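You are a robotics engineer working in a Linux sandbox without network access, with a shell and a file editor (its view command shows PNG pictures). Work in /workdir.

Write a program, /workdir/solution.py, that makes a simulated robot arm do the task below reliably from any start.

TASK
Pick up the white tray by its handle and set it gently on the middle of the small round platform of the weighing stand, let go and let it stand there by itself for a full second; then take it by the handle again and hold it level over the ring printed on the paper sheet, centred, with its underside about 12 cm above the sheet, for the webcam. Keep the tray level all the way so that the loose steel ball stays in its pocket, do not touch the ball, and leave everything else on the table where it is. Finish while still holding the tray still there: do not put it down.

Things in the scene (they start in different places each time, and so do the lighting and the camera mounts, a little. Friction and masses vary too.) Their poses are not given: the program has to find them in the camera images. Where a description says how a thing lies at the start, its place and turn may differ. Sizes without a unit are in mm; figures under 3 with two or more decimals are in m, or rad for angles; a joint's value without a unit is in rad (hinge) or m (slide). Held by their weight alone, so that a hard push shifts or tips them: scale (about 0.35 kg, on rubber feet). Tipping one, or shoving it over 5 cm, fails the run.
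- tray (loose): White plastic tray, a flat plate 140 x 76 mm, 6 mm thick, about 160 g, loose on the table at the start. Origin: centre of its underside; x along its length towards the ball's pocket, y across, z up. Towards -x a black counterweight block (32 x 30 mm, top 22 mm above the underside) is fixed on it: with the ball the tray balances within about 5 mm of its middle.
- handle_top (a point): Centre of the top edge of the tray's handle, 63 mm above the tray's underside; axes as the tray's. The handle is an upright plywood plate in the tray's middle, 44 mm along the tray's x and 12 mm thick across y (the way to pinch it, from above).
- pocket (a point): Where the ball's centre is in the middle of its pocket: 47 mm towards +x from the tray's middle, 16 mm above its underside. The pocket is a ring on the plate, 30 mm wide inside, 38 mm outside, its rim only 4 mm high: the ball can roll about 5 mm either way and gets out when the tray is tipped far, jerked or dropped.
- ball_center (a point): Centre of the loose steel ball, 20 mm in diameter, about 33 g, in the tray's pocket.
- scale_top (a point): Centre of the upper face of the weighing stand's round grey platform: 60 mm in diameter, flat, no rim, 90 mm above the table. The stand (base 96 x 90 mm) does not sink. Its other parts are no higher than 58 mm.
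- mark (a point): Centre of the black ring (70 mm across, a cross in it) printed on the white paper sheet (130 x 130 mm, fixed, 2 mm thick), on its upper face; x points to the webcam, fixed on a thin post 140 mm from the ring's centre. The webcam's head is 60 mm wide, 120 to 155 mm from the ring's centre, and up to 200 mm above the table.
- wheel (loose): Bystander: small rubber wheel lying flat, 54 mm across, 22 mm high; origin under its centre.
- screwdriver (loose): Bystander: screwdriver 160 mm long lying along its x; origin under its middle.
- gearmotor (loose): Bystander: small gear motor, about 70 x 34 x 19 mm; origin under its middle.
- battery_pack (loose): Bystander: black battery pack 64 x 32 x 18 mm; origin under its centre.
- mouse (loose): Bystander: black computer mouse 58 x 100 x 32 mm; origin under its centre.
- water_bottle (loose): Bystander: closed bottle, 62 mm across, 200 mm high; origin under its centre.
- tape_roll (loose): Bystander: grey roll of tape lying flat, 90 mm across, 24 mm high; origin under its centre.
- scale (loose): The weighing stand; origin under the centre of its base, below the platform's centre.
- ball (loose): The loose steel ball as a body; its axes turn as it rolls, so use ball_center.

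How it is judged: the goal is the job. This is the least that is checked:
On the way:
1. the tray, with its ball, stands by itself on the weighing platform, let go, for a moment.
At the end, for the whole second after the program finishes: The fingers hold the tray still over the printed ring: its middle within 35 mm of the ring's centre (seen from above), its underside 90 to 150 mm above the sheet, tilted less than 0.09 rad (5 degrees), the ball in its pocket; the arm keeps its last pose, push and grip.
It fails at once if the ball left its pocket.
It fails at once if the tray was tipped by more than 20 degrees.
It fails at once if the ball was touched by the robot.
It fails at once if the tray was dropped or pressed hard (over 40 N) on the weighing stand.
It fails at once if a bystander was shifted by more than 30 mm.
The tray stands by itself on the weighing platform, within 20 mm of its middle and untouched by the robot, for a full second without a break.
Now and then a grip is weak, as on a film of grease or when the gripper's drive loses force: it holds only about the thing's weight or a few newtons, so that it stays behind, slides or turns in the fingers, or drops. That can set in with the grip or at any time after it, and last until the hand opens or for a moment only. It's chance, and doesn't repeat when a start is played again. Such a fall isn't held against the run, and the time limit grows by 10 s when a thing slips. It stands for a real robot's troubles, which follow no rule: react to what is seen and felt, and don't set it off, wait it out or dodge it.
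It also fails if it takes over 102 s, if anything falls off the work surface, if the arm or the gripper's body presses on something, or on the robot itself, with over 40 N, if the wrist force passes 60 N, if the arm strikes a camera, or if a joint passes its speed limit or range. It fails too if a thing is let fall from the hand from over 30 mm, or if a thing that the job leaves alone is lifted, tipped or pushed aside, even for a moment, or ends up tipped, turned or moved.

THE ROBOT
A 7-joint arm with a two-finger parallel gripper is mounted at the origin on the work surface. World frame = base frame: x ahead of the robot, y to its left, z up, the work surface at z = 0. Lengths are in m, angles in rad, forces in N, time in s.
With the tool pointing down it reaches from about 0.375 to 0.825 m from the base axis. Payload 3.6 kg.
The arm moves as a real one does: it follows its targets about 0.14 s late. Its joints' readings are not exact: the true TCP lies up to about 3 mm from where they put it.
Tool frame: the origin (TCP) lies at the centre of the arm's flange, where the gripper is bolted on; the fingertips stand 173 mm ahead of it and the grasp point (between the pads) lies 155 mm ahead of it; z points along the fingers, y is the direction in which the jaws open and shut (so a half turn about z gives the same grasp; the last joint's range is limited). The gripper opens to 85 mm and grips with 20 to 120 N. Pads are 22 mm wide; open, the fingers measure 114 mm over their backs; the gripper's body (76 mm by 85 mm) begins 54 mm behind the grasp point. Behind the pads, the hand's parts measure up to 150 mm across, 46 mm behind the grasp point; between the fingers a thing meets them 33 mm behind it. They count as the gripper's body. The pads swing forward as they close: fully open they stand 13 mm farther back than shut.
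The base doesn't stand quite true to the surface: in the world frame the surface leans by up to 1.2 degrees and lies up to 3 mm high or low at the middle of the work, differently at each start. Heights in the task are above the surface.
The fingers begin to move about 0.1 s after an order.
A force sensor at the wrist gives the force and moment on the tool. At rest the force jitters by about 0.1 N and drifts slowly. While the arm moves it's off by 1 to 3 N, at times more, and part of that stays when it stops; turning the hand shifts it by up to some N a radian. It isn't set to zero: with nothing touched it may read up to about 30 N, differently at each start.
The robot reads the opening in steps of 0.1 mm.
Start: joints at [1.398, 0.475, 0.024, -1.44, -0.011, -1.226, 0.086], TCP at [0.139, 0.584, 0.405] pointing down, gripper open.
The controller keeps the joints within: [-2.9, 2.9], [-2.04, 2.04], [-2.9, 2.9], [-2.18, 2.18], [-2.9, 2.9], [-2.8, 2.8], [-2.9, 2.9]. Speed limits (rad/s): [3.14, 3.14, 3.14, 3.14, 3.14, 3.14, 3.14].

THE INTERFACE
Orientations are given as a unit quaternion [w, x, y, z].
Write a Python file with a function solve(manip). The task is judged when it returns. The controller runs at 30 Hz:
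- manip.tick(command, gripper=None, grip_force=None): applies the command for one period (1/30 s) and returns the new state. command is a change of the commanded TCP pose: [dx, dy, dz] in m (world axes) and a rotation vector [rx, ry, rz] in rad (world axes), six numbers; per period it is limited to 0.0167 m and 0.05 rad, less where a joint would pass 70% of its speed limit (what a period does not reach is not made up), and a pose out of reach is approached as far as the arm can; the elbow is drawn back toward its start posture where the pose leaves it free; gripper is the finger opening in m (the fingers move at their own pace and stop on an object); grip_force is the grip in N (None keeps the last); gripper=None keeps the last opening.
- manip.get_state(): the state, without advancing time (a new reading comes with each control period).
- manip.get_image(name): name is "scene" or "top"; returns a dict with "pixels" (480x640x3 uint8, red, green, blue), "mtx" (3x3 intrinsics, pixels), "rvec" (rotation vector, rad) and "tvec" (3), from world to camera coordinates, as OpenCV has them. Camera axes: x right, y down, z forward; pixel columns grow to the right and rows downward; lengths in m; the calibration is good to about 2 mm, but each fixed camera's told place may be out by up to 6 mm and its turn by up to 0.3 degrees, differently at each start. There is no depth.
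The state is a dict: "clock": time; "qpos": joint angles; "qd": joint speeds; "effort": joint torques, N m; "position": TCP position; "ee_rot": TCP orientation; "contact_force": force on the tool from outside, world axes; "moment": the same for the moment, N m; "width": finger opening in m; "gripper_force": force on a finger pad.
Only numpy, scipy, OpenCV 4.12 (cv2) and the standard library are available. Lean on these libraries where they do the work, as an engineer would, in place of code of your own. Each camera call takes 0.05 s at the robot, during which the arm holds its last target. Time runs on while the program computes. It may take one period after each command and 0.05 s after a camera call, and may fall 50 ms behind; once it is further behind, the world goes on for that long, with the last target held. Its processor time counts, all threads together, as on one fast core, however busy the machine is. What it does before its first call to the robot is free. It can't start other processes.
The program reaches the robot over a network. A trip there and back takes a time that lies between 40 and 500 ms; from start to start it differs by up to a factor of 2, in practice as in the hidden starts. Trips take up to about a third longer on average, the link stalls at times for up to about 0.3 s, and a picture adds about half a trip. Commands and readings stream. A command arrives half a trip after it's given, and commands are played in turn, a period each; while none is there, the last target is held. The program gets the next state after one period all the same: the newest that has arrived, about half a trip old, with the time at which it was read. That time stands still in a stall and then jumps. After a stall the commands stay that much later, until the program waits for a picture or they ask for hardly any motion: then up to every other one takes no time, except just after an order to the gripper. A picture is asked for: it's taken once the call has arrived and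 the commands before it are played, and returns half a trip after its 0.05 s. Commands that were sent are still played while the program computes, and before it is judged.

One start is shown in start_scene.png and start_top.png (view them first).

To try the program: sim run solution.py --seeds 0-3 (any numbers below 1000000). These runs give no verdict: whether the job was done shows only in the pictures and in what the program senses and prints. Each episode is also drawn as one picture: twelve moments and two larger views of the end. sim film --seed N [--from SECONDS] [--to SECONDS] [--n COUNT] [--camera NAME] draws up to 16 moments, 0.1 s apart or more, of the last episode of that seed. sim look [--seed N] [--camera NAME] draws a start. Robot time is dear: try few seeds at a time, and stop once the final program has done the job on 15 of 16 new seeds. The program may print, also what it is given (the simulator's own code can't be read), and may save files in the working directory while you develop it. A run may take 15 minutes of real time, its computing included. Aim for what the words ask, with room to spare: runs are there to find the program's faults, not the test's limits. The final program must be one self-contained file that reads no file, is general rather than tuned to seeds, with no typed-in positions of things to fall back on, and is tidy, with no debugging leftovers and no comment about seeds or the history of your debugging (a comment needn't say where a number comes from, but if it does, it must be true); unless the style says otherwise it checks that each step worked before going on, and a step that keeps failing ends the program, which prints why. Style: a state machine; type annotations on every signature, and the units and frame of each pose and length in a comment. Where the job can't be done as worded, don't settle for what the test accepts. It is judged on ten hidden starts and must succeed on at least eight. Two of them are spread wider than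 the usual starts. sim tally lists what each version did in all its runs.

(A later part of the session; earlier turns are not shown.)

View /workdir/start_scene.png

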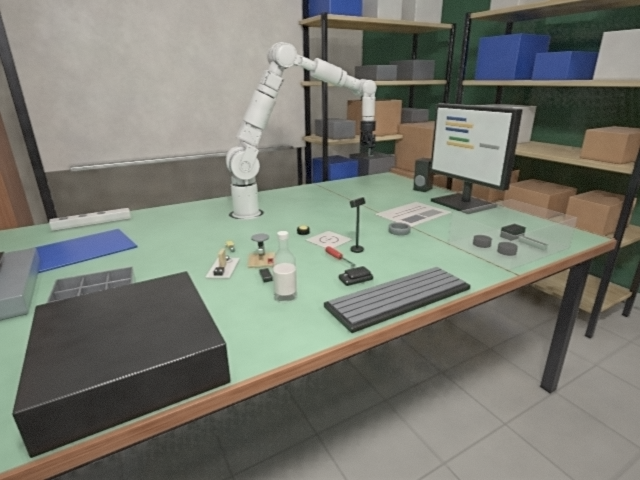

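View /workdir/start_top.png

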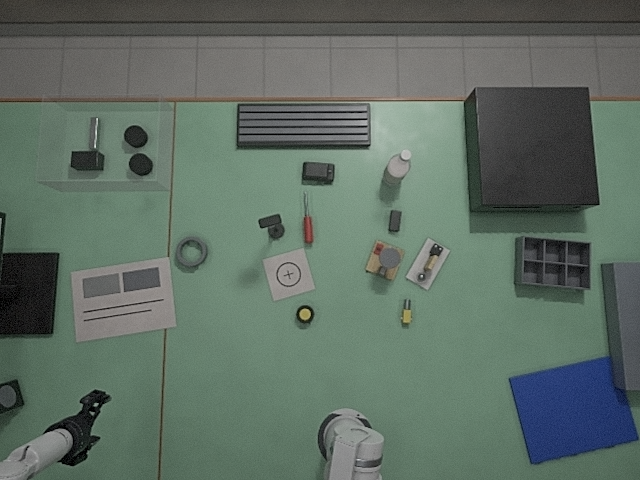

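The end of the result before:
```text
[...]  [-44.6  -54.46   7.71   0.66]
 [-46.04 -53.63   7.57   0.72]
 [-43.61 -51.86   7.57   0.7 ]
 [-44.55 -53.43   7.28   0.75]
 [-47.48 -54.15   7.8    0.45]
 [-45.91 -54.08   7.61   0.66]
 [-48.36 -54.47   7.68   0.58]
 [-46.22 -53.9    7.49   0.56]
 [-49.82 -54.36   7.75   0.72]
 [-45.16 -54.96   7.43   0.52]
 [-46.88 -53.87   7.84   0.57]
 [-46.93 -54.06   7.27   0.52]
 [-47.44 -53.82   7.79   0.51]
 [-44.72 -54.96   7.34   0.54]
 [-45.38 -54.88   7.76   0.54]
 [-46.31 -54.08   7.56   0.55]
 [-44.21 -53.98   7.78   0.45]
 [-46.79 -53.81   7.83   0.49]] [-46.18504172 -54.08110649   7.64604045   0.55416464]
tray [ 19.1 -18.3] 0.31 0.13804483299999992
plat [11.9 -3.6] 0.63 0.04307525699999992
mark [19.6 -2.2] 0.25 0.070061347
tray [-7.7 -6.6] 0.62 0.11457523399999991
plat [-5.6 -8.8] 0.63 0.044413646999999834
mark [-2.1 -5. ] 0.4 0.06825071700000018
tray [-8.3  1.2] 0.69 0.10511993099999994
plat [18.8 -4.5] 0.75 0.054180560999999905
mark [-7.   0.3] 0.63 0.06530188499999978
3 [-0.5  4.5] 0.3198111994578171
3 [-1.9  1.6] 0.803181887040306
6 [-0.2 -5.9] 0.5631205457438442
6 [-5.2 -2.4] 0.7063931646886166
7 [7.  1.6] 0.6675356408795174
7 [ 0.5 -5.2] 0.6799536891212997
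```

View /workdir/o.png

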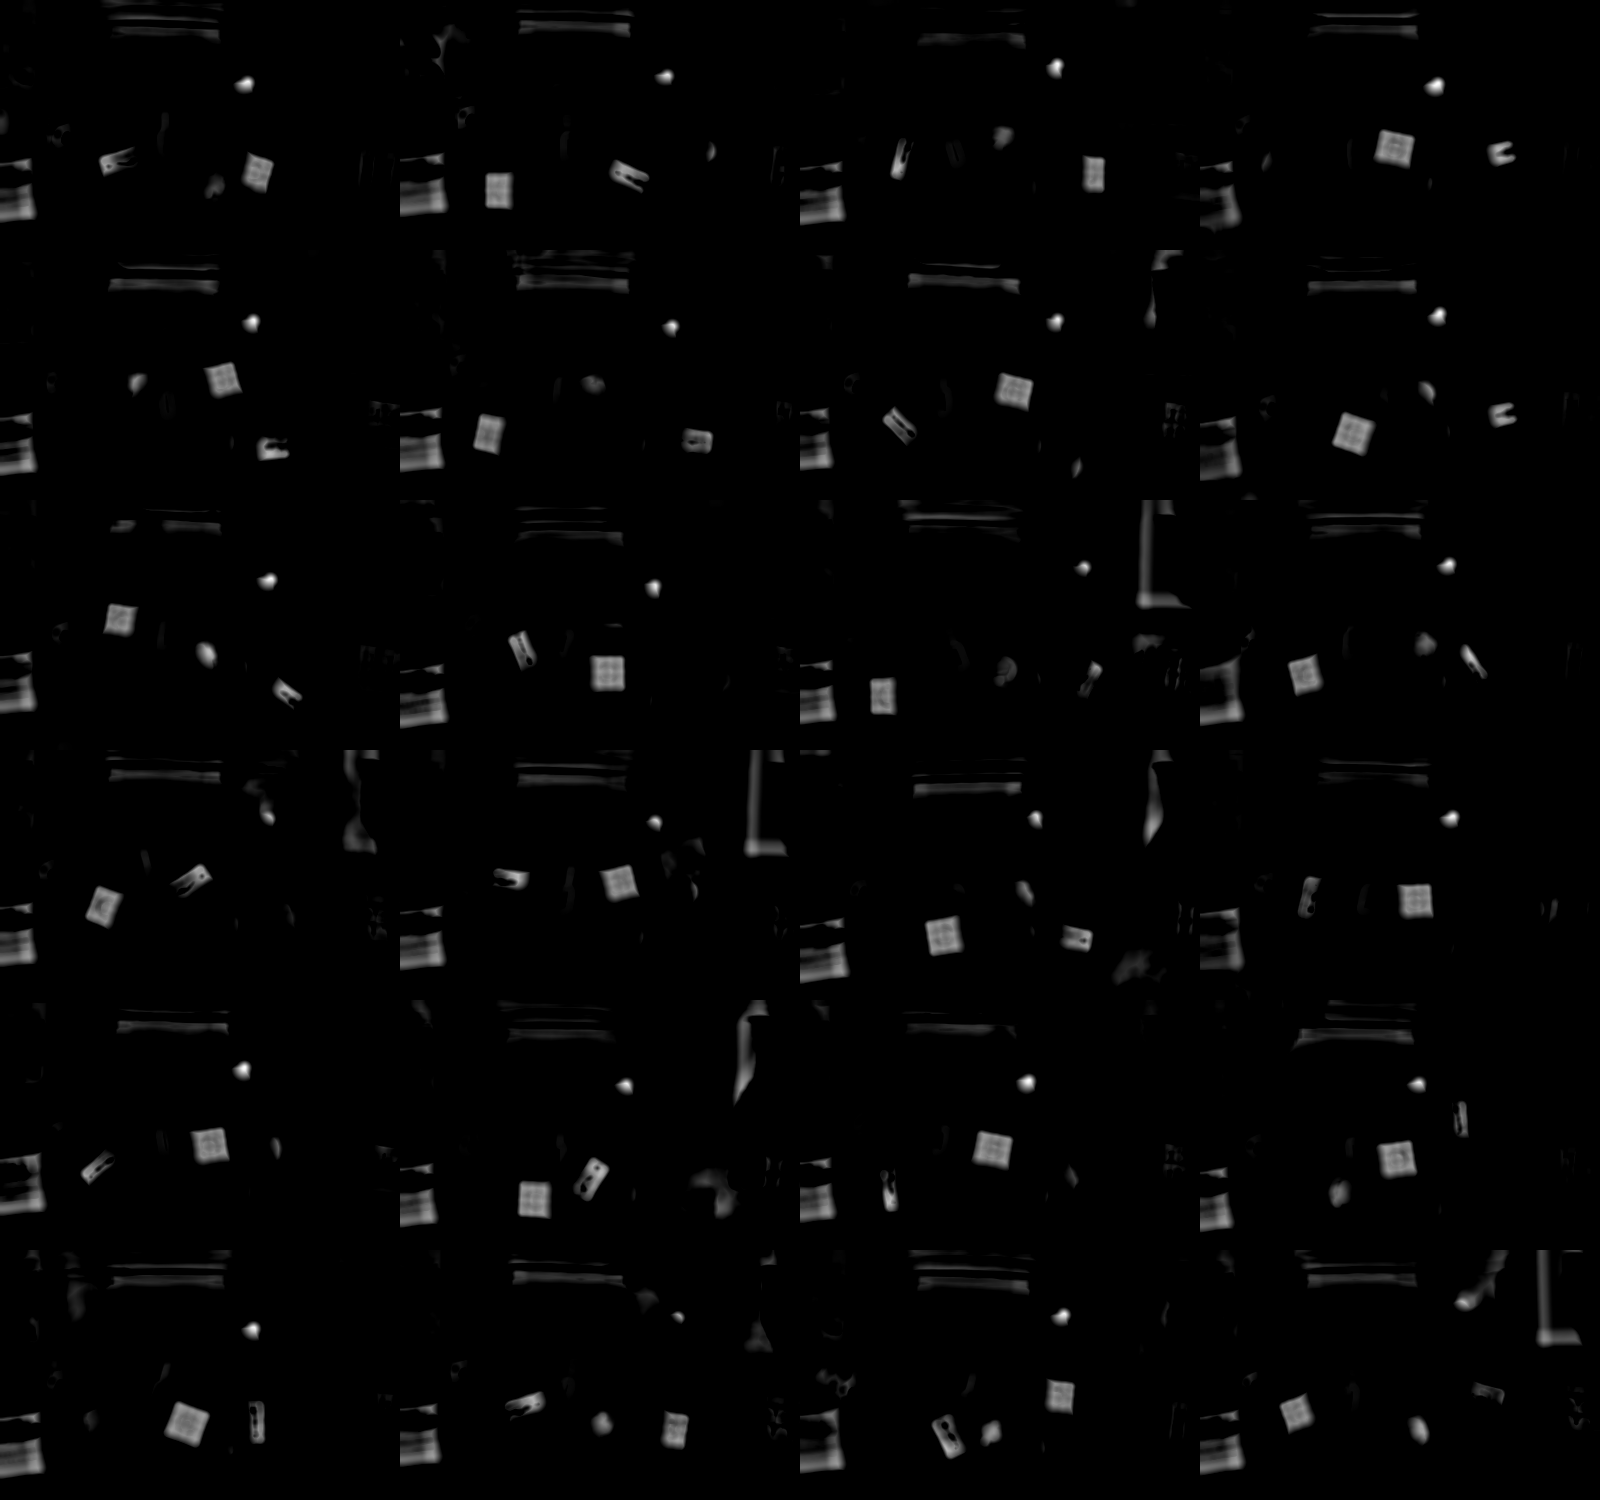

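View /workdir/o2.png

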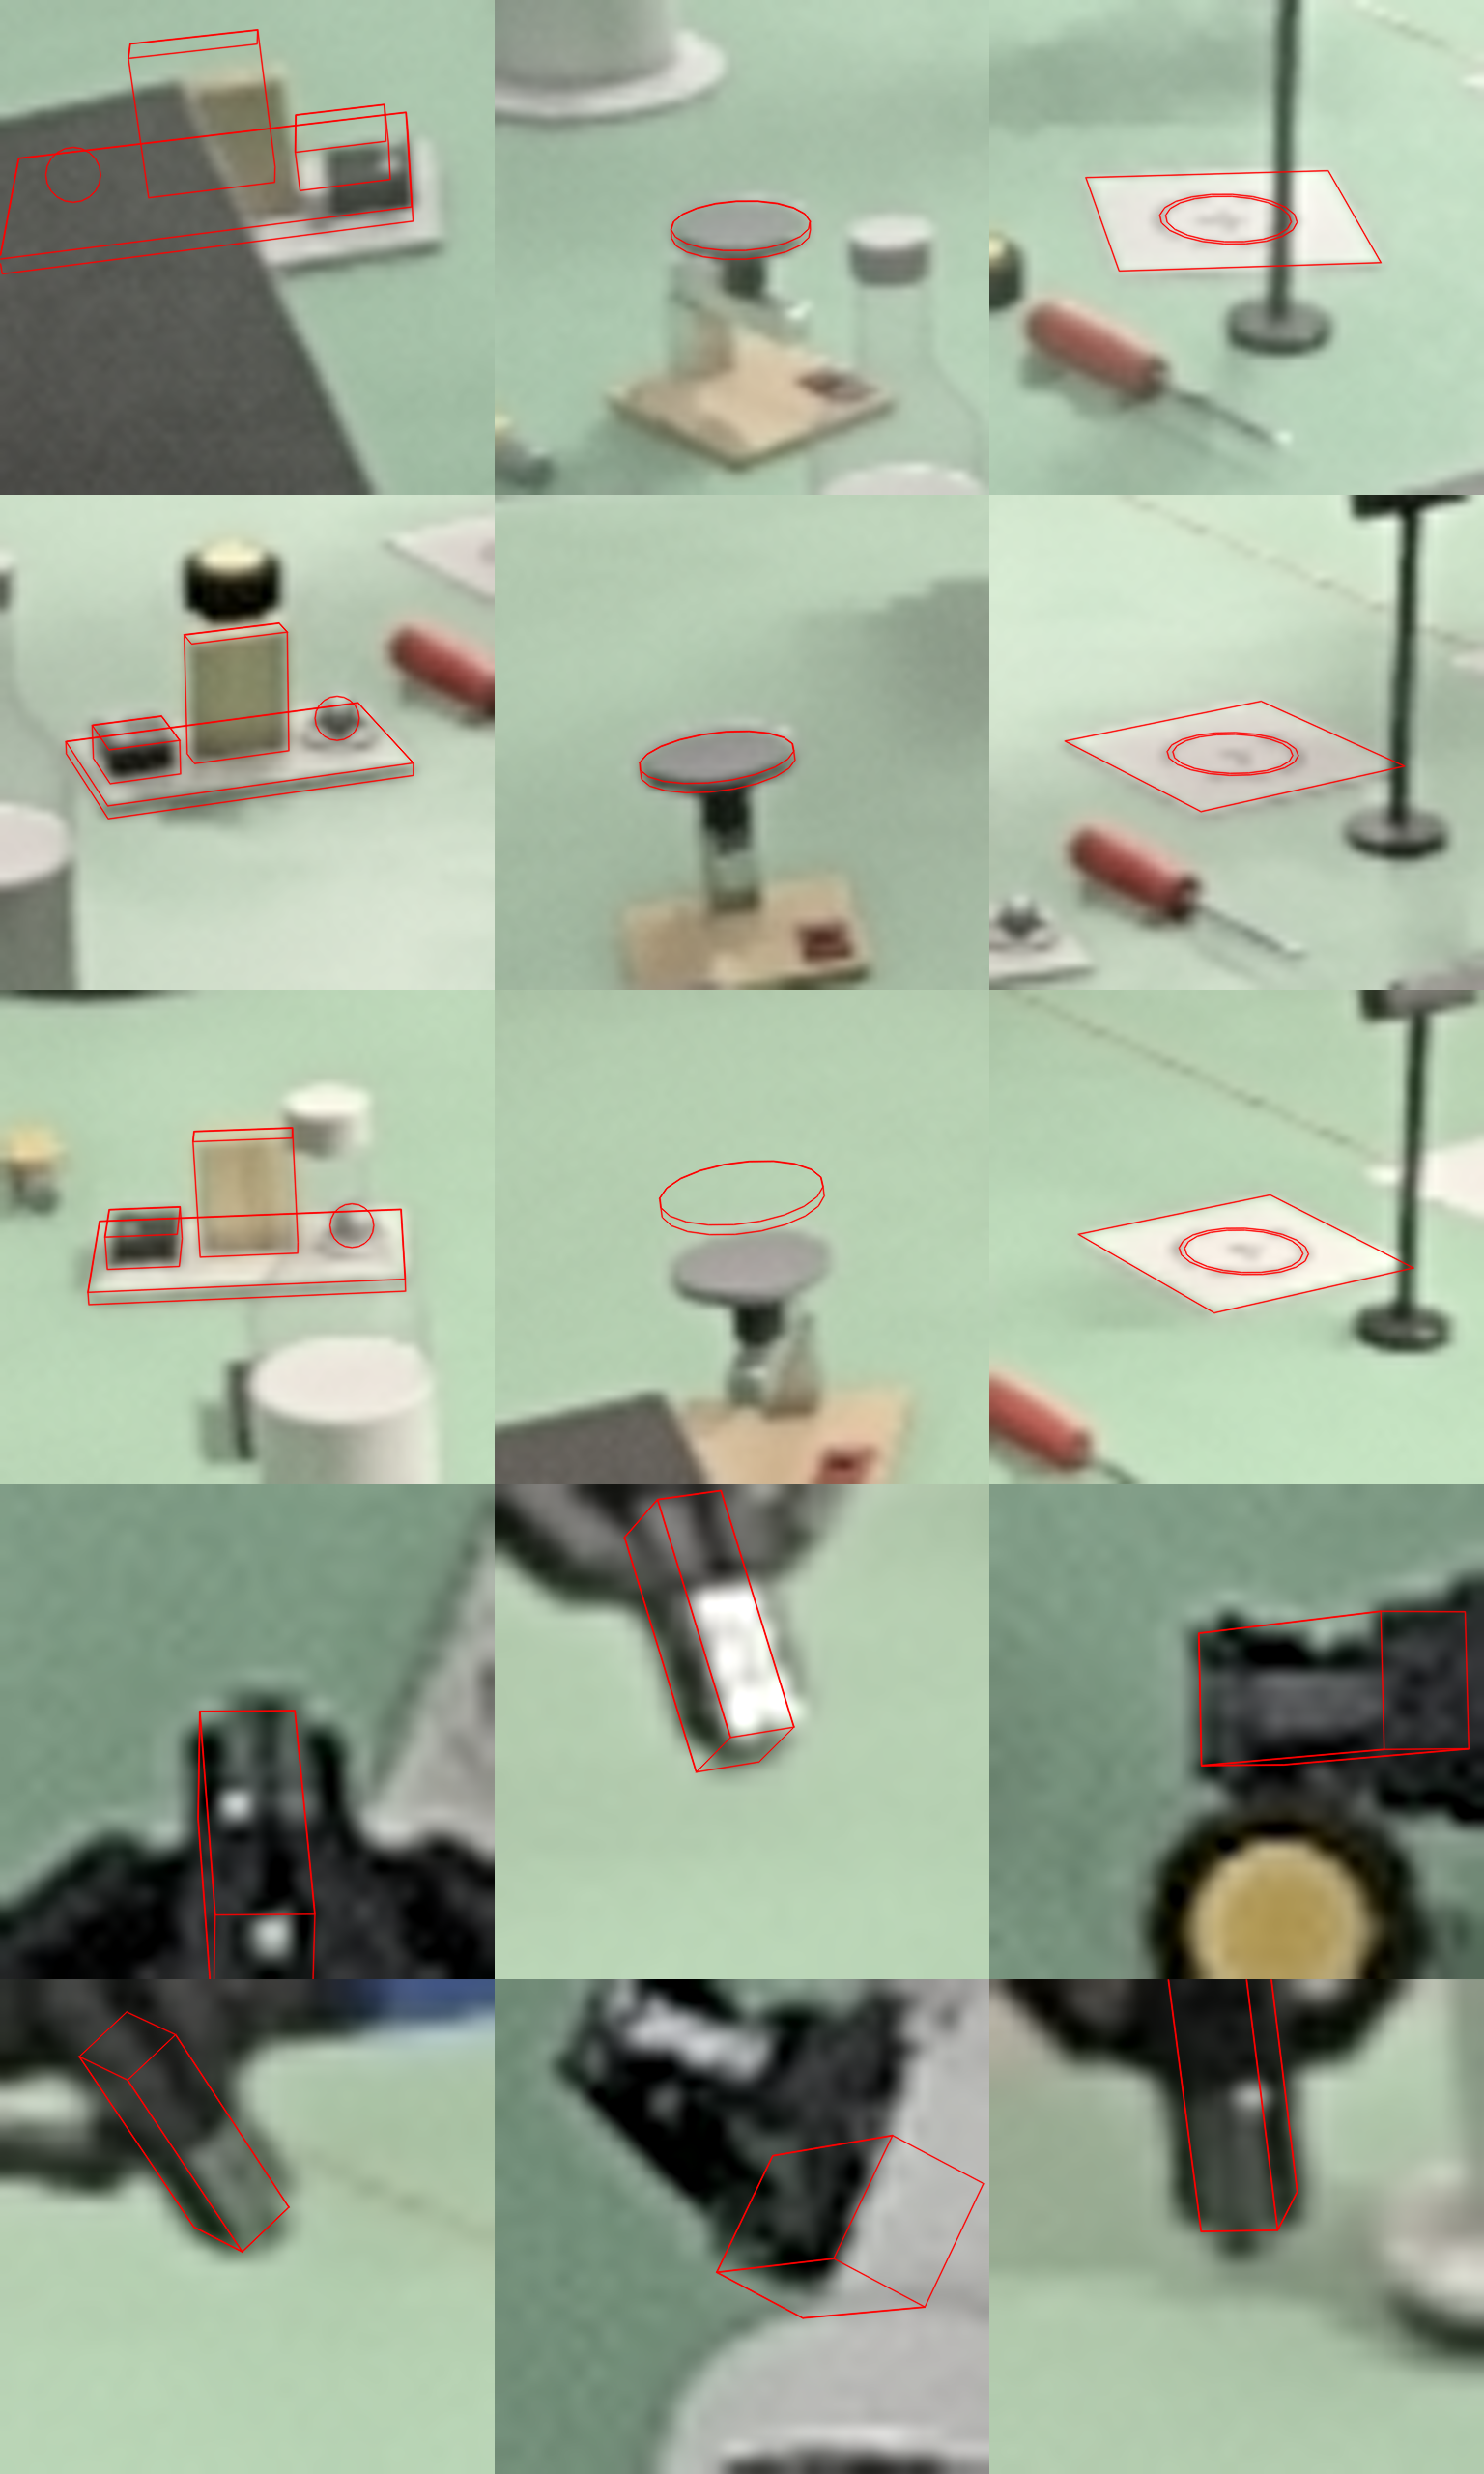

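```bash
cd /workdir; python3 - <<'E'
s=open('p1.py').read()
def rep(a,b):
    global s
    assert a in s,a
    s=s.replace(a,b)
rep("BLOCK = ((-0.063, -0.015, 0.006), (-0.031, 0.015, 0.022))","BLOCK = ((-0.0625, -0.015, 0.006), (-0.0305, 0.015, 0.022))")
rep("PAD_LENGTH = 0.038\n","GRASP_REACH = 0.155\n")
rep('''    shift: Array  # px, correction added to every projection
''','''    shift: Array  # px, correction added to every projection
    hidden: Array | None = None  # mask of the pixels to leave out of fits
''')
a=s.index("def fingertip_model");b=s.index("def depth_inside")
s=s[:a]+'''def fingertip_model(hand: Pose, view: View) -> Model:
    """The wedge of the shut fingers and its faces towards the camera, for the TCP at hand (world)."""
    shank = box((-0.011, -0.012, TIP_REACH - 0.050), (0.011, 0.012, TIP_REACH - 0.006))
    wedge = np.vstack([shank, box((-0.011, -0.004, 0.0), (0.011, 0.004, TIP_REACH))[1::2]])
    camera = hand.inverse().apply(view.origin)  # m, tool frame
    faces = shank[shank[:, 1] * camera[1] > 0], wedge[wedge[:, 0] * camera[0] > 0]
    return [hand.apply(points) for points in (wedge, *faces)]


'''+s[b:]
rep('''    Each part of a model takes the colour that suits the picture best, so the
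    lighting does not matter. The background''','''    Each part of a model takes the colour that suits the picture best, short of
    the table's green, so the lighting does not matter. The background''')
rep('''        self.pixels = pixels[depth_inside(outline, pixels) > -margin]
        if len(self.pixels) < 30:
            raise StepFailed("a thing lies outside the picture")
''','''        self.pixels = pixels[depth_inside(outline, pixels) > -margin]
        if view.hidden is not None:
            visible = ~view.hidden[self.pixels[:, 1], self.pixels[:, 0]]
            if visible.mean() > 0.2:
                self.pixels = self.pixels[visible]
        if len(self.pixels) < 30:
            raise StepFailed("a thing lies outside the picture")
''')
rep('''        return (self.colours - basis @ np.linalg.solve(normal, basis.T @ self.colours)).ravel()
''','''        paint = np.linalg.solve(normal, basis.T @ self.colours)
        paint[:len(layers), 1] = np.maximum(paint[:len(layers), 1], self.LEAST_RED_OVER_GREEN)
        return (self.colours - basis @ paint).ravel()
''')
rep("    SECTORS = 8\n","    LEAST_RED_OVER_GREEN = -8.0\n    SECTORS = 8\n")
rep('''                  - self.band_mean(self.white, 0.09, 0.060, 0.075))
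''','''                  - 2 * self.band_mean(self.white, 0.09, 0.060, 0.075))
''')
rep('''        bottle *= (self.distance_to(mark.position) > 0.09) & (self.distance_to(tray.position) > 0.07)
''','''        for known in (mark.position, tray.position, platform):
            bottle *= self.distance_to(known) > 0.08
''')
rep("def tall_things(self, mark: Pose, tray: Pose)","def tall_things(self, mark: Pose, tray: Pose, platform: Array)")
rep("if score < 0.4:","if score < 0.25:")
rep("scores.max() < 0.3 or score < 0.2","scores.max() < 0.3 or score < 0.1")
rep("score < 0.25:\n            raise StepFailed(\"the tray","score < 0.2:\n            raise StepFailed(\"the tray")
rep('''    def tall_things(''','''    def ball_in_pocket(self, tray: Pose) -> bool:
        """Whether something darker than the plate lies in the pocket of the tray (world)."""
        def brightness(centres: list[tuple[float, float, float]], radius: float) -> Array:
            points = np.vstack([circle(np.array(centre), radius) for centre in centres])
            return colour_at(self.view, tray.apply(points)).mean(axis=1)

        pocket = np.r_[brightness([tuple(BALL)], 0.004), brightness([tuple(BALL)], 0.008)]
        plate = brightness([(BALL[0], -0.029, 0.006), (BALL[0], 0.029, 0.006)], 0.004)
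        print('ball', round(np.percentile(pocket, 20) / np.median(plate), 2))  #DBG
        return bool(np.percentile(pocket, 20) < 0.8 * np.median(plate))

    def tall_things(''')
rep('''def colour_at(''','''def dark_pixels(view: View) -> Array:
    """Mask of the pixels on or beside things much darker than the table."""
    grey = view.rgb.mean(axis=2)
    table = np.median(grey[greenness(view.rgb) > 0.08])
    return cv2.dilate(np.uint8(grey < 0.55 * table), np.ones((3, 3), np.uint8)) > 0


def colour_at(''')
open('p1.py','w').write(s)
E
cat > p2.py <<'E'


# --------------------------------------------------------------------------- arm

class GripLost(Exception):
    """The handle is no longer between the fingers."""


def hand_down(yaw: float) -> Rotation:
    """The tool pointing down, its x axis at the given heading (rad, world)."""
    return Rotation.from_euler("xz", [np.pi, yaw])


def wrap(angle: float, period: float = 2 * np.pi) -> float:
    """The angle (rad) brought within half a period of zero."""
    return (angle + period / 2) % period - period / 2


def azimuth(point: Array) -> float:
    """The bearing (rad) of a point (m, world) from the base."""
    return float(np.arctan2(point[1], point[0]))


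def arc(start: Array, end: Array, bulge: float = 0.0) -> Array:
    """Points (m, world) of a way around the base, pushed out by bulge (m) in its middle."""
    share = np.linspace(0.0, 1.0, 80)
    radius, bearing, z = np.linspace(*([np.hypot(*p[:2]), azimuth(p), p[2]] for p in (start, end)),
                                     len(share)).T
    radius = radius + bulge * np.sin(np.pi * share)
    return np.c_[radius * np.cos(bearing), radius * np.sin(bearing), z]


class Arm:
    """Smooth, watched motions of the TCP and the fingers."""

    PERIOD = 1 / 30  # s
    RAMP = 0.5  # s to reach full speed
    LAG = 0.45  # s by which a reading usually trails its command

    def __init__(self, manip: Any) -> None:
        self.manip = manip
        self.state = manip.get_state()
        self.target = self.pose  # commanded TCP pose, world
        self.opening = float(self.state["width"])  # m, commanded
        self.holding = False
        self.forces = deque([self.state["contact_force"]], maxlen=6)  # N, world

    @property
    def pose(self) -> Pose:
        """The TCP's pose (world) as last read."""
        return Pose(np.array(self.state["position"]),
                    Rotation.from_quat(np.roll(self.state["ee_rot"], -1)))

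    @property
    def clock(self) -> float:
        return float(self.state["clock"])

    @property
    def width(self) -> float:
        """The fingers' opening (m) as last read."""
        return float(self.state["width"])

    def upward_force(self, count: int = 2) -> float:
        """The mean of the last readings of the upward force on the tool (N, with its offset)."""
        return float(np.mean([force[2] for force in list(self.forces)[-count:]]))

    def tick(self, goal: Pose | None = None, opening: float | None = None) -> None:
        """Command the TCP pose goal (world) and the opening (m) for one period."""
        goal = goal or self.target
        turn = (goal.rotation * self.target.rotation.inv()).as_rotvec()
        self.state = self.manip.tick(np.r_[goal.position - self.target.position, turn],
                                     gripper=opening,
                                     grip_force=None if opening is None else GRIP_FORCE)
        self.target = goal
        self.forces.append(self.state["contact_force"])
        if self.holding and self.width < HANDLE_THICKNESS / 2:
            self.holding = False
            raise GripLost("the handle slid out of the fingers")

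    def wait(self, duration: float) -> None:
        """Hold still for duration (s) by the robot's clock."""
        end = self.clock + duration
        while self.clock < end:
            self.tick()

    def settle(self) -> None:
        """Wait until the commands have been played and the TCP rests."""
        self.wait(self.LAG - 0.12)
        for _ in range(20):
            before = self.pose
            self.wait(0.12)
            if (np.linalg.norm(self.pose.position - before.position) < 0.00015
                    and (self.pose.rotation * before.rotation.inv()).magnitude() < 0.001):
                return

    def glide(self, goal: Pose, speed: float, way: Array | None = None,
              turn_rate: float = 0.9, force_limit: float = np.inf) -> bool:
        """Send the TCP to goal (world) at speed (m/s), straight or along way (m, world).

        The hand turns the way round that the last joint allows. Returns False
        if it stopped early because the upward force grew by force_limit (N).
        """
        start = self.target
        if way is None:
            way = np.array([start.position, goal.position])
        along = np.r_[0.0, np.cumsum(np.linalg.norm(np.diff(way, axis=0), axis=1) + 1e-9)]
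        yaws = [azimuth(p.position) + wrap(p.yaw - azimuth(p.position)) for p in (start, goal)]
        leans = [(p.rotation * hand_down(p.yaw).inv()).as_rotvec() for p in (start, goal)]
        angle = np.hypot(yaws[1] - yaws[0], np.linalg.norm(leans[1] - leans[0]))
        cruise = int(max(along[-1] / speed, angle / turn_rate) / self.PERIOD) + 3
        pace = np.convolve(np.ones(cruise), np.hanning(int(self.RAMP / self.PERIOD) + 2)[1:-1])
        resting = self.upward_force(6)
        for share in np.cumsum(pace) / pace.sum():
            position = np.array([np.interp(share * along[-1], along, axis) for axis in way.T])
            lean = Rotation.from_rotvec(leans[0] + share * (leans[1] - leans[0]))
            self.tick(Pose(position, lean * hand_down(yaws[0] + share * (yaws[1] - yaws[0]))))
            if self.upward_force() - resting > force_limit:
                self.tick(self.pose)
                return False
        return True

    def arrive(self) -> None:
        """Come to rest, and make up what the controller left out on the way."""
        goal = self.target
        for _ in range(3):
            self.settle()
            miss = np.linalg.norm(self.pose.position - goal.position)  # m
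            skew = (self.pose.rotation * goal.rotation.inv()).magnitude()  # rad
            print('  miss', round(miss * 1000, 2), round(skew, 4))  #DBG
            if miss < 0.0008 and skew < 0.004:
                return
            self.target = self.pose
            self.glide(goal, 0.05, turn_rate=0.3)
        self.settle()
        if np.linalg.norm(self.pose.position - goal.position) > 0.005:
            raise StepFailed("the arm does not reach its goal")

    def raise_to(self, z: float, speed: float) -> None:
        """Send the TCP straight up or down to height z (m, world) at speed (m/s)."""
        self.glide(self.target.moved((z - self.target.position[2]) * UP), speed)

    def touch_down(self, depth: float) -> bool:
        """Creep down by at most depth (m) until the load rests on something."""
        resting = self.upward_force(6)
        floor = self.target.position[2] - depth
        sag = self.target.position[2] - self.pose.position[2]
        deadline = self.clock + 2.0 + 3 * depth / CREEP_SPEED
        while self.target.position[2] > floor and self.clock < deadline:
            # The command may lead the reading only a little, however late that is.
            lead = self.pose.position[2] + sag - self.target.position[2]
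            self.tick(self.target.moved(-CREEP_SPEED * self.PERIOD * (lead < CREEP_LEAD) * UP))
            if self.upward_force() - resting > TOUCH_FORCE:
                self.tick(self.target.moved(lead * UP))
                self.settle()
                print('  touch', self.upward_force(6) - resting)  #DBG
                if self.upward_force(6) - resting > TOUCH_FORCE / 4:
                    return True
        return False

    def set_fingers(self, opening: float, speed: float) -> None:
        """Order the fingers to opening (m) at speed (m/s)."""
        steps = int(abs(opening - self.width) / speed / self.PERIOD) + 2
        for value in np.linspace(self.width, opening, steps)[1:]:
            self.tick(opening=float(value))

    def await_fingers(self) -> None:
        """Wait until the fingers have stopped."""
        self.wait(self.LAG)
        for _ in range(15):
            before = self.width
            self.wait(0.12)
            if abs(self.width - before) < 0.00025:
                return


# --------------------------------------------------------------------------- job

class State(Enum):
    SURVEY = auto()
    CALIBRATE = auto()
    MEASURE = auto()
    APPROACH = auto()
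    GRASP = auto()
    LIFT = auto()
    CARRY_TO_STAND = auto()
    SET_DOWN = auto()
    LET_GO = auto()
    CARRY_TO_RING = auto()
    HOLD = auto()
    FIND_AGAIN = auto()
    DONE = auto()


def tilt_of(pose: Pose) -> float:
    """The angle (rad) between a frame's z axis and its parent's."""
    return float(np.arccos(np.clip(pose.rotation.as_matrix()[2, 2], -1, 1)))


def differ(a: Pose, b: Pose, distance: float, angle: float) -> bool:
    """Whether two poses lie over distance (m) or angle (rad) apart."""
    return bool(np.linalg.norm(a.position - b.position) > distance
                or (a.rotation * b.rotation.inv()).magnitude() > angle)


class Job:
    """The task as a state machine: each state's method does one step and names the next state."""

    MAX_VISITS = 6  # per state
    MAX_FAILURES = 3  # per state

    def __init__(self, manip: Any) -> None:
        self.manip = manip
        self.arm = Arm(manip)
        self.park = self.arm.pose  # TCP, world: clear of the cameras' view of the things
        self.shifts = {"top": np.zeros(2), "scene": np.zeros(2)}  # px
        self.first: dict[str, View] = {}  # the pictures taken before anything moved
        self.empty: View | None = None  # the first scene picture with the tray painted out
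        self.tray = flat_pose((0, 0, 0), 0)  # world: where the tray stands or last stood
        self.mark = flat_pose((0, 0, 0), 0)  # world
        self.platform = np.zeros(3)  # m, world: centre of its upper face
        self.tall: Array | None = None  # m, world x and y of the tall things
        self.plane = np.zeros(3)  # the surface: height (m) and slopes along x and y
        self.middle = np.zeros(2)  # m, world x and y: where the plane has that height
        self.carry_yaw = 0.0  # rad, world: hand heading that shows the tray's side to the camera
        self.held = flat_pose((0, 0, 0), 0)  # the tray in the tool frame
        self.gripped = self.held  # the same as seen when the fingers had just shut
        self.support = np.zeros(3)  # m, world: where the tray is to be set down
        self.weighed = False

    def run(self) -> None:
        """Step through the states until the job is done or a step keeps failing."""
        state = State.SURVEY
        visits: Counter[State] = Counter()
        failures: Counter[State] = Counter()
        while state is not State.DONE:
            visits[state] += 1
            if visits[state] > self.MAX_VISITS:
                print(f"Giving up: {state.name} had to be repeated too often.")
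                return
            print(f"{self.arm.clock:5.1f} s  {state.name}")
            try:
                state = getattr(self, state.name.lower())()
            except GripLost as reason:
                print(f"         {reason}")
                state = State.FIND_AGAIN
            except StepFailed as reason:
                failures[state] += 1
                print(f"         {reason}")
                if failures[state] >= self.MAX_FAILURES:
                    print(f"Giving up: {state.name} keeps failing, as {reason}.")
                    return
                if state is State.GRASP:
                    state = State.FIND_AGAIN
        print(f"{self.arm.clock:5.1f} s  Done: the tray is held over the ring.")

    # Seeing

    def look(self, camera: str, count: int = 1) -> View:
        """The mean of count new pictures."""
        images = [self.manip.get_image(camera) for _ in range(count)]
        self.arm.tick()
        image = images[0]
        return View(np.mean([each["pixels"] for each in images], axis=0, dtype=np.float32),
                    np.array(image["mtx"], float),
                    cv2.Rodrigues(np.array(image["rvec"], float))[0],
                    np.array(image["tvec"], float).ravel(), self.shifts[camera])

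    def surface(self, point: Array) -> float:
        """The height (m, world) of the work surface under a point (m, world)."""
        return float(self.plane @ np.r_[1.0, point[:2] - self.middle])

    def on_surface(self, top: View, point: Array, height: float) -> Array:
        """Slide a point (m, world) along its line of sight to height (m) above the surface."""
        return top.on_level(top.project(point), self.surface(point) + height)

    def see_tray(self, expected: Pose, drops: Array, pitches: Array,
                 hand: Pose | None) -> Pose | None:
        """The tray's pose (world) by the scene camera, or None if the view is poor.

        It is sought lower than expected (world) by drops (m) and turned about the
        pinch by pitches (rad); hand is the TCP (world) if the fingers hold it.
        """
        view = self.look("scene")
        unchanged = np.abs(view.rgb - self.empty.rgb).max(axis=2) < 25
        view = replace(view, hidden=self.empty.hidden & unchanged)
        pinch = Pose(GRIP_HEIGHT * UP, Rotation.identity())  # tray frame
        sideways = view.rotation[0] * (1, 1, 0)

        def pose_for(values: Array) -> Pose:
            drop, pitch, side = values
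            turned = Pose(pinch.position, Rotation.from_rotvec([0.0, pitch, 0.0]))
            return (expected @ turned @ pinch.inverse()).moved(side * sideways - drop * UP)

        values, score = fit_model(
            view, lambda v: tray_model(pose_for(v), view, hand, self.arm.width),
            itertools.product(drops, pitches, [0.0]), (0.002, 0.03, 0.002), self.empty,
            lambda v: np.vstack(tray_model(pose_for(v), view)))
        print('  see', (values * (1000, 57.3, 1000)).round(1), round(score, 2))  #DBG
        if score < 0.35:
            return None
        # The fingers fix the tray across its length, so only the shift along it counts.
        lengthwise = expected.rotation.as_matrix()[:, 0]
        shift = values[2] * (sideways @ lengthwise) * lengthwise
        return pose_for(values * (1, 1, 0)).moved(shift)

    def see_held_tray(self) -> Pose | None:
        """The tray's pose in the tool frame, or None if the view is poor."""
        hand = self.arm.pose
        seen = self.see_tray(hand @ self.held, np.arange(-0.008, 0.041, 0.004),
                             np.arange(-0.3, 0.31, 0.1), hand)
        return None if seen is None else hand.inverse() @ seen

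    def has_slipped(self) -> bool:
        """Whether the grip has weakened or the tray has moved in it; notes the new hold."""
        seen = self.see_held_tray()
        moved = seen is not None and differ(seen, self.gripped, SLIP_DISTANCE, SLIP_ANGLE)
        if moved:
            self.held = seen
            print("         the tray has moved in the fingers")
        return moved or self.grip_is_weak()

    def grip_is_weak(self) -> bool:
        weak = self.arm.state["gripper_force"] < GRIP_FORCE / 3
        if weak:
            print("         the grip has lost its force")
        return bool(weak)

    # Moving

    def travel(self, goal: Pose) -> None:
        """Take the empty hand to goal (TCP, world) by a way above everything."""
        self.arm.glide(goal, TRAVEL_SPEED, arc(self.arm.target.position, goal.position))

    def hand_for(self, position: Array, hand_yaw: float) -> Pose:
        """The TCP pose (world) that has the held tray level at position (m, world)."""
        turn = Pose(np.zeros(3), hand_down(0.0) * self.held.rotation).yaw
        return flat_pose(position, hand_yaw + turn) @ self.held.inverse()

    def clear_way(self, start: Array, end: Array) -> Array | None:
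        """The least bent way (m, world) that keeps the tray off the tall things, if any."""
        if self.tall is None:
            return None
        for bulge in sorted(np.arange(-0.24, 0.13, 0.02), key=abs):
            way = arc(start, end, bulge)
            radius = np.hypot(way[:, 0], way[:, 1])
            gaps = np.linalg.norm(way[:, None, :2] - self.tall, axis=2)  # m
            wanted = np.clip(np.minimum(gaps[0], gaps[-1]) - 0.004, LEAST_BERTH, BERTH)
            if (np.all(gaps >= wanted) and radius.min() >= min(REACH[0], radius[0], radius[-1])
                    and radius.max() <= max(REACH[1], radius[0], radius[-1])):
                return way
        return None

    def carry(self, position: Array) -> None:
        """Carry the tray, level, until its underside's centre is at position (m, world)."""
        goal = self.hand_for(position, self.carry_yaw)
        above = goal.position[2] - position[2]  # m from the tray's underside to the TCP
        height = self.platform[2] + CARRY_GAP + above  # m, world, of the TCP
        if self.clear_way(self.arm.target.position, goal.position) is None:
            self.arm.raise_to(height + TALLEST - PLATFORM_HEIGHT, CARRY_SPEED)
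            start = self.arm.target.position
            way = arc(start, np.r_[goal.position[:2], start[2]])
        else:
            self.arm.raise_to(height, CARRY_SPEED)
            way = self.clear_way(self.arm.target.position, goal.position)
        self.arm.glide(Pose(way[-1], goal.rotation), CARRY_SPEED, way, CARRY_TURN_RATE)
        if way[-1, 2] > goal.position[2] + 0.001:
            self.arm.glide(goal, CARRY_SPEED)
        self.arm.arrive()

    def grasp_pose(self) -> Pose:
        """The TCP pose (world) that pinches the handle, turned as near the carry heading as may be."""
        pinch = self.tray.apply(GRIP_HEIGHT * UP)
        yaw = self.carry_yaw + wrap(self.tray.yaw - self.carry_yaw, np.pi)
        if abs(yaw - azimuth(pinch)) > WRIST_RANGE:
            yaw -= np.copysign(np.pi, yaw - azimuth(pinch))
        return Pose(pinch + GRASP_REACH * UP, hand_down(yaw))

    # States

    def survey(self) -> State:
        """Find the things in the top picture while the arm is out of the way."""
        self.first = {"top": self.look("top", 2), "scene": self.look("scene", 2)}
        finder = Finder(self.first["top"])
        self.mark, self.platform, self.tray = finder.mark(), finder.platform(), finder.tray()
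        self.tall = finder.tall_things(self.mark, self.tray, self.platform)
        finder.ball_in_pocket(self.tray)  #DBG
        return State.CALIBRATE

    def calibrate(self) -> State:
        """Show the shut fingertips to both cameras, leaning either way, and note the pixel errors."""
        def clutter(tip: Array) -> float:
            spot = np.vstack([circle(np.zeros(3), radius) for radius in (0.005, 0.015, 0.028)])
            backdrops = [colour_at(view, tip + spot @ view.rotation) for view in self.first.values()]
            return sum(rgb.std(axis=0).sum() / rgb.mean() for rgb in backdrops)

        self.arm.tick(opening=0.0)
        errors: dict[str, list[Array]] = {camera: [] for camera in self.first}  # px
        for side in (1, -1):
            # The fingers point in under the top camera, so that the wrist does not hide them.
            spots = itertools.product(np.arange(0.56, 0.67, 0.02), side * np.arange(-0.06, 0.11, 0.02))
            tip = min((np.array([x, self.first["top"].origin[1] + y, TRAVEL_HEIGHT])
                       for x, y in spots), key=clutter)
            rotation = Rotation.from_rotvec([-side * SHOW_LEAN, 0.0, 0.0]) * hand_down(np.pi / 2)
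            self.arm.glide(Pose(tip - rotation.apply(TIP_REACH * UP), rotation), TRAVEL_SPEED)
            self.arm.settle()
            self.arm.target = self.arm.pose
            for camera, earlier in self.first.items():
                error = fingertip_error(self.look(camera), earlier, self.arm.pose)
                if error is not None:
                    errors[camera].append(error)
        for camera, found in errors.items():
            if not found or np.ptp(found, axis=0).max() > 3.0:
                raise StepFailed(f"the {camera} camera does not show the fingertips clearly")
        self.shifts = {camera: np.mean(found, axis=0) for camera, found in errors.items()}
        return State.MEASURE

    def measure(self) -> State:
        """Fit the surface to the heights that the two cameras give, and place the things on it."""
        top, scene = (replace(self.first[name], shift=self.shifts[name]) for name in ("top", "scene"))
        masked = replace(scene, hidden=dark_pixels(scene))

        def corrected(point: Array) -> Array:
            return top.on_level(self.first["top"].project(point), point[2])

        tray, mark = (replace(pose, position=corrected(pose.position))
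                      for pose in (self.tray, self.mark))
        platform = corrected(self.platform)
        places = np.array([tray.position, mark.position, platform])
        rises = [
            rise_of(top, masked, places[0], lambda offset: tray_model(tray.moved(offset), scene)),
            rise_of(top, masked, places[1], lambda offset: sheet_model(mark.moved(offset))),
            rise_of(top, scene, places[2], lambda offset: platform_model(platform + offset))]
        self.middle = places[:, :2].mean(axis=0)
        self.plane = fit_plane([(place[:2] - self.middle, rise)
                                for place, rise in zip(places, rises) if rise is not None])
        self.tray = replace(tray, position=self.on_surface(top, tray.position, 0.0))
        self.mark = replace(mark, position=self.on_surface(top, mark.position, SHEET_HEIGHT))
        self.platform = self.on_surface(top, platform, PLATFORM_HEIGHT)
        sight = (self.platform + self.mark.position) / 2 - scene.origin
        self.carry_yaw = wrap(azimuth(sight) + np.pi / 2, np.pi)
        self.empty = painted_out(scene, tray_model(self.tray, scene))
        print('  ', self.plane, self.tray.position, self.tray.yaw, self.platform, self.mark.position, self.tall, self.carry_yaw)  #DBG
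        return State.APPROACH

    def approach(self) -> State:
        """Bring the open hand over the handle."""
        self.arm.tick(opening=OPENING)
        grasp = self.grasp_pose()
        self.travel(replace(grasp, position=np.r_[grasp.position[:2], TRAVEL_HEIGHT + TIP_REACH]))
        self.arm.glide(grasp.moved(HOVER * UP), CARRY_SPEED)
        return State.GRASP

    def grasp(self) -> State:
        """Lower the fingers on either side of the handle and pinch it."""
        self.arm.arrive()
        grasp = self.grasp_pose()
        if not self.arm.glide(grasp, REACH_SPEED, force_limit=BUMP_FORCE):
            self.arm.glide(grasp.moved(HOVER * UP), CARRY_SPEED)
            raise StepFailed("the fingers met something on the way down")
        self.arm.settle()
        self.arm.set_fingers(HANDLE_THICKNESS - 0.004, FINGER_SPEED)
        self.arm.tick(opening=0.0)
        self.arm.await_fingers()
        print('  grip', self.arm.width, self.arm.state['gripper_force'])  #DBG
        if abs(self.arm.width - HANDLE_THICKNESS) > 0.004:
            self.arm.set_fingers(OPENING, FINGER_SPEED)
            raise StepFailed("the fingers did not shut on the handle")
        self.arm.holding = True
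        self.held = self.arm.pose.inverse() @ self.tray
        self.gripped = self.see_held_tray() or self.held
        return State.LIFT

    def lift(self) -> State:
        """Raise the tray a little and see that it has come along."""
        self.arm.glide(self.arm.target.moved(TRIAL_LIFT * UP), REACH_SPEED)
        self.arm.settle()
        if self.has_slipped():
            self.support = self.tray.position
            return State.SET_DOWN
        return State.CARRY_TO_RING if self.weighed else State.CARRY_TO_STAND

    def carry_to_stand(self) -> State:
        """Carry the tray over the platform and see how it hangs."""
        self.support = self.platform
        self.carry(self.platform + CARRY_GAP * UP)
        self.has_slipped()
        return State.SET_DOWN

    def set_down(self) -> State:
        """Lower the tray, the last bit by feel, until its support bears it."""
        near = self.hand_for(self.support + FEEL_GAP * UP, self.arm.target.yaw)
        if not self.arm.glide(near, REACH_SPEED, force_limit=BUMP_FORCE):
            self.arm.glide(self.arm.target.moved(0.004 * UP), REACH_SPEED)
        self.arm.settle()
        if not self.arm.touch_down(2 * FEEL_GAP + 0.004):
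            self.has_slipped()
            if (self.arm.pose @ self.held).position[2] > self.support[2] + 0.002:
                raise StepFailed("the tray does not come to rest on its support")
        resting = self.arm.pose @ self.held
        print('  rest', ((resting.position - self.support) * 1000).round(1))  #DBG
        self.tray = flat_pose(resting.position, resting.yaw)
        return State.LET_GO

    def let_go(self) -> State:
        """Open the hand, withdraw it, and see whether the tray stands on the platform's middle."""
        self.arm.holding = False
        self.arm.set_fingers(OPENING, FINGER_SPEED)
        self.arm.await_fingers()
        if self.arm.width < OPENING - 0.005:
            raise StepFailed("the fingers do not open")
        self.arm.glide(self.arm.target.moved(HOVER * UP), CARRY_SPEED / 2)
        self.arm.settle()
        released = self.arm.clock
        seen = self.see_tray(self.tray, np.arange(-0.02, 0.021, 0.004), np.zeros(1), None)
        if seen is not None:
            if tilt_of(seen) > 0.15:
                return State.FIND_AGAIN
            if differ(seen, self.tray, SLIP_DISTANCE, np.inf):
                self.tray = flat_pose(seen.position, self.tray.yaw)
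        if not self.weighed and np.linalg.norm((self.tray.position - self.platform)[:2]) < CENTRED:
            self.arm.wait(released + STANDING_TIME - self.arm.clock)
            self.weighed = True
        self.arm.glide(self.grasp_pose().moved(HOVER * UP), REACH_SPEED)
        return State.GRASP

    def carry_to_ring(self) -> State:
        """Carry the tray to its place over the ring."""
        self.carry(self.mark.position + HOLD_HEIGHT * UP)
        return State.HOLD

    def hold(self) -> State:
        """See that the tray hangs still and level over the ring; else grip it anew on the stand."""
        if not self.has_slipped():
            return State.DONE
        return State.CARRY_TO_STAND

    def find_again(self) -> State:
        """Move the hand out of the way and look where the tray stands."""
        self.arm.holding = False
        self.arm.raise_to(max(TRAVEL_HEIGHT + TIP_REACH, self.arm.target.position[2]), CARRY_SPEED)
        self.travel(self.park)
        self.arm.settle()
        self.arm.target = self.arm.pose
        top = self.look("top", 2)
        finder = Finder(top)
        tray = finder.tray()
        raised = top.on_level(top.project(tray.position + 0.01 * UP), self.platform[2] + 0.01)
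        if np.linalg.norm((raised - self.platform)[:2]) < PLATFORM_RADIUS:
            self.tray = finder.tray(self.platform[2])
        else:
            self.tray = finder.tray(self.surface(tray.position))
        if not finder.ball_in_pocket(self.tray):
            raise StepFailed("the ball is not in its pocket")
        return State.APPROACH


def solve(manip: Any) -> None:
    """Do the task with the given robot."""
    Job(manip).run()
E
python3 - <<'E'
s=open('/workdir/p1.py').read()
s=s.replace("import itertools\n","import itertools\nfrom collections import Counter, deque\n")
s=s.replace("# Area searched",'''# Gripping.
GRIP_HEIGHT = 0.042  # m, of the grasp point above the tray's underside
GRIP_FORCE = 50.0  # N
OPENING = 0.044  # m, around the handle
HOVER = 0.050  # m above the grasp pose, where the fingertips clear the handle
TRIAL_LIFT = 0.020  # m, before the grip is checked
SLIP_DISTANCE = 0.004  # m, of the tray in the tool frame
SLIP_ANGLE = 0.05  # rad, of the tray in the tool frame

# Moving.
REACH = (0.39, 0.78)  # m from the base axis, for carrying
WRIST_RANGE = 2.3  # rad, of the hand's heading from its bearing
SHOW_LEAN = 0.8  # rad from upright, when showing the fingertips
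TRAVEL_HEIGHT = TALLEST + 0.035  # m, world, of the empty fingertips
CARRY_GAP = 0.045  # m, of the tray's underside above the platform's level
BERTH = 0.150  # m, wanted between the centres of the tray and a tall thing
LEAST_BERTH = 0.125  # m, the same where a way starts or ends near one
TRAVEL_SPEED = 0.35  # m/s
CARRY_SPEED = 0.16  # m/s: too slow for the ball to jump the rim at a sudden stop
CARRY_TURN_RATE = 0.7  # rad/s
REACH_SPEED = 0.04  # m/s, near the handle or a support
FINGER_SPEED = 0.04  # m/s

# Setting down and holding.
FEEL_GAP = 0.008  # m above a support, where the creeping starts
CREEP_SPEED = 0.004  # m/s
CREEP_LEAD = 0.001  # m, of the command over the reading
TOUCH_FORCE = 2.0  # N
BUMP_FORCE = 6.0  # N
CENTRED = 0.010  # m, of the tray's middle from the platform's
STANDING_TIME = 1.2  # s, with the hand withdrawn
HOLD_HEIGHT = 0.120  # m, of the tray's underside above the sheet

# Area searched''')
s=s.replace('''class Finder:''','''def painted_out(view: View, model: Model) -> View:
    """The picture with the model painted out and its remaining dark things marked as hiding."""
    mask = np.zeros(view.rgb.shape[:2], np.uint8)
    for points in model:
        cv2.fillConvexPoly(mask, cv2.convexHull(np.int32(view.project(points).round())), 1)
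    mask = cv2.dilate(mask, np.ones((5, 5), np.uint8))
    empty = replace(view, rgb=np.float32(cv2.inpaint(np.uint8(view.rgb), mask, 3, cv2.INPAINT_TELEA)))
    return replace(empty, hidden=dark_pixels(empty))


def fingertip_error(view: View, earlier: View, hand: Pose) -> Array | None:
    """How far (px) the shut fingertips appear from where the TCP pose hand (world) puts them."""
    def shifted(offset: Array) -> Pose:
        return hand.moved(offset @ view.rotation[:2])

    ends = box((-0.011, -0.012, TIP_REACH - 0.020), (0.011, 0.012, TIP_REACH))  # m, tool frame
    offset, score = fit_model(view, lambda v: fingertip_model(shifted(v), view),
                              itertools.product(np.arange(-0.015, 0.016, 0.003), repeat=2),
                              (0.002, 0.002), earlier, lambda v: shifted(v).apply(ends))
    tip = TIP_REACH * UP
    print('  tip', (offset * 1000).round(1), round(score, 2))  #DBG
    if score < 0.4:
        return None
    return view.project(shifted(offset).apply(tip)) - view.project(hand.apply(tip))


def rise_of(top: View, scene: View, place: Array, draw: Callable[[Array], Model]) -> float | None:
    """How much higher (m) than place (m, world) the scene camera puts a thing seen there from the top.

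    draw(offset) is its model moved by offset (m, world). None if the two cameras disagree.
    """
    sight = (top.origin - place) / (top.origin - place)[2]
    (rise, side), score = fit_model(
        scene, lambda v: draw(v[0] * sight + v[1] * scene.rotation[0]),
        itertools.product(np.arange(-0.012, 0.013, 0.003), (-0.003, 0.0, 0.003)), (0.002, 0.002))
    print('  rise', round(rise * 1000, 1), round(side * 1000, 1), round(score, 2))  #DBG
    return float(rise) if score > 0.35 and abs(side) < 0.005 and abs(rise) < 0.016 else None


def fit_plane(samples: list[tuple[Array, float]]) -> Array:
    """Height (m) and two slopes of a nearly level plane through (x and y, z) samples (m)."""
    def residual(plane: Array) -> Array:
        misfits = [(plane @ np.r_[1.0, place] - z) / 0.0012 for place, z in samples]
        return np.r_[misfits, plane / (0.004, 0.012, 0.012)]

    return least_squares(residual, np.zeros(3), loss="soft_l1", x_scale=0.01).x


class Finder:''')
open('/workdir/p1.py','w').write(s)
E
cat p1.py p2.py > dev.py
cat > harness.py <<'E'

import pickle as _pk, os as _os, time as _tm
class _Rec:
    def __init__(s,m): s.m=m; s.log=[]; s.pics=[]
    def get_state(s): return s.m.get_state()
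    def tick(s,c,gripper=None,grip_force=None):
        r=s.m.tick(c,gripper=gripper,grip_force=grip_force); s.log.append((r,np.array(c),gripper)); return r
    def get_image(s,n):
        r=s.m.get_image(n); s.pics.append((n,r,len(s.log))); return r
def solve(manip):
    r=_Rec(manip); j=Job(r)
    try: j.run()
    finally:
        name='data/r%d_%d.pkl'%(len(_os.listdir('data')),_os.getpid()); print(name)
        _pk.dump((r.log,r.pics),open(name,'wb'))
E
cat dev.py harness.py > run.py; sim run run.py --seeds 3
```

```text
seed 3: ran (31.54 s, 0.79 s of it while the program computed)
  peaks (forces smoothed over 0.04 s; joint_speed as a share of its limit): {'wrist_N': 2.86, 'joint_speed': 0.25}
  printed:
      0.0 s  SURVEY
    mark 0.67
    platform 0.91 0.69
    tray 1.43 0.25 0.65
    tall 1 0.9 0.28
    ball 0.47
      1.3 s  CALIBRATE
      tip [-3.7 -2. ] 0.75
      tip [-3.2 -0.9] 0.82
      tip [ 6.7 -2.1] 0.58
      tip [-2.5  4. ] 0.79
             the top camera does not show the fingertips clearly
     11.2 s  CALIBRATE
      tip [-2.6 -2.1] 0.8
      tip [-3.3 -1. ] 0.8
      tip [ 6.5 -2.2] 0.58
      tip [-2.2  3.7] 0.87
             the top camera does not show the fingertips clearly
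     20.6 s  CALIBRATE
      tip [-2.6 -2.2] 0.79
      tip [-3.4 -1. ] 0.8
      tip [ 6.5 -2.1] 0.58
      tip [-2.6  3.8] 0.8
             the top camera does not show the fingertips clearly
    Giving up: CALIBRATE keeps failing, as the top camera does not show the fingertips clearly.
    data/r3_5571.pkl
seed 3 drawn, picture: /workdir/pics/film_4_3.png
1 run
```

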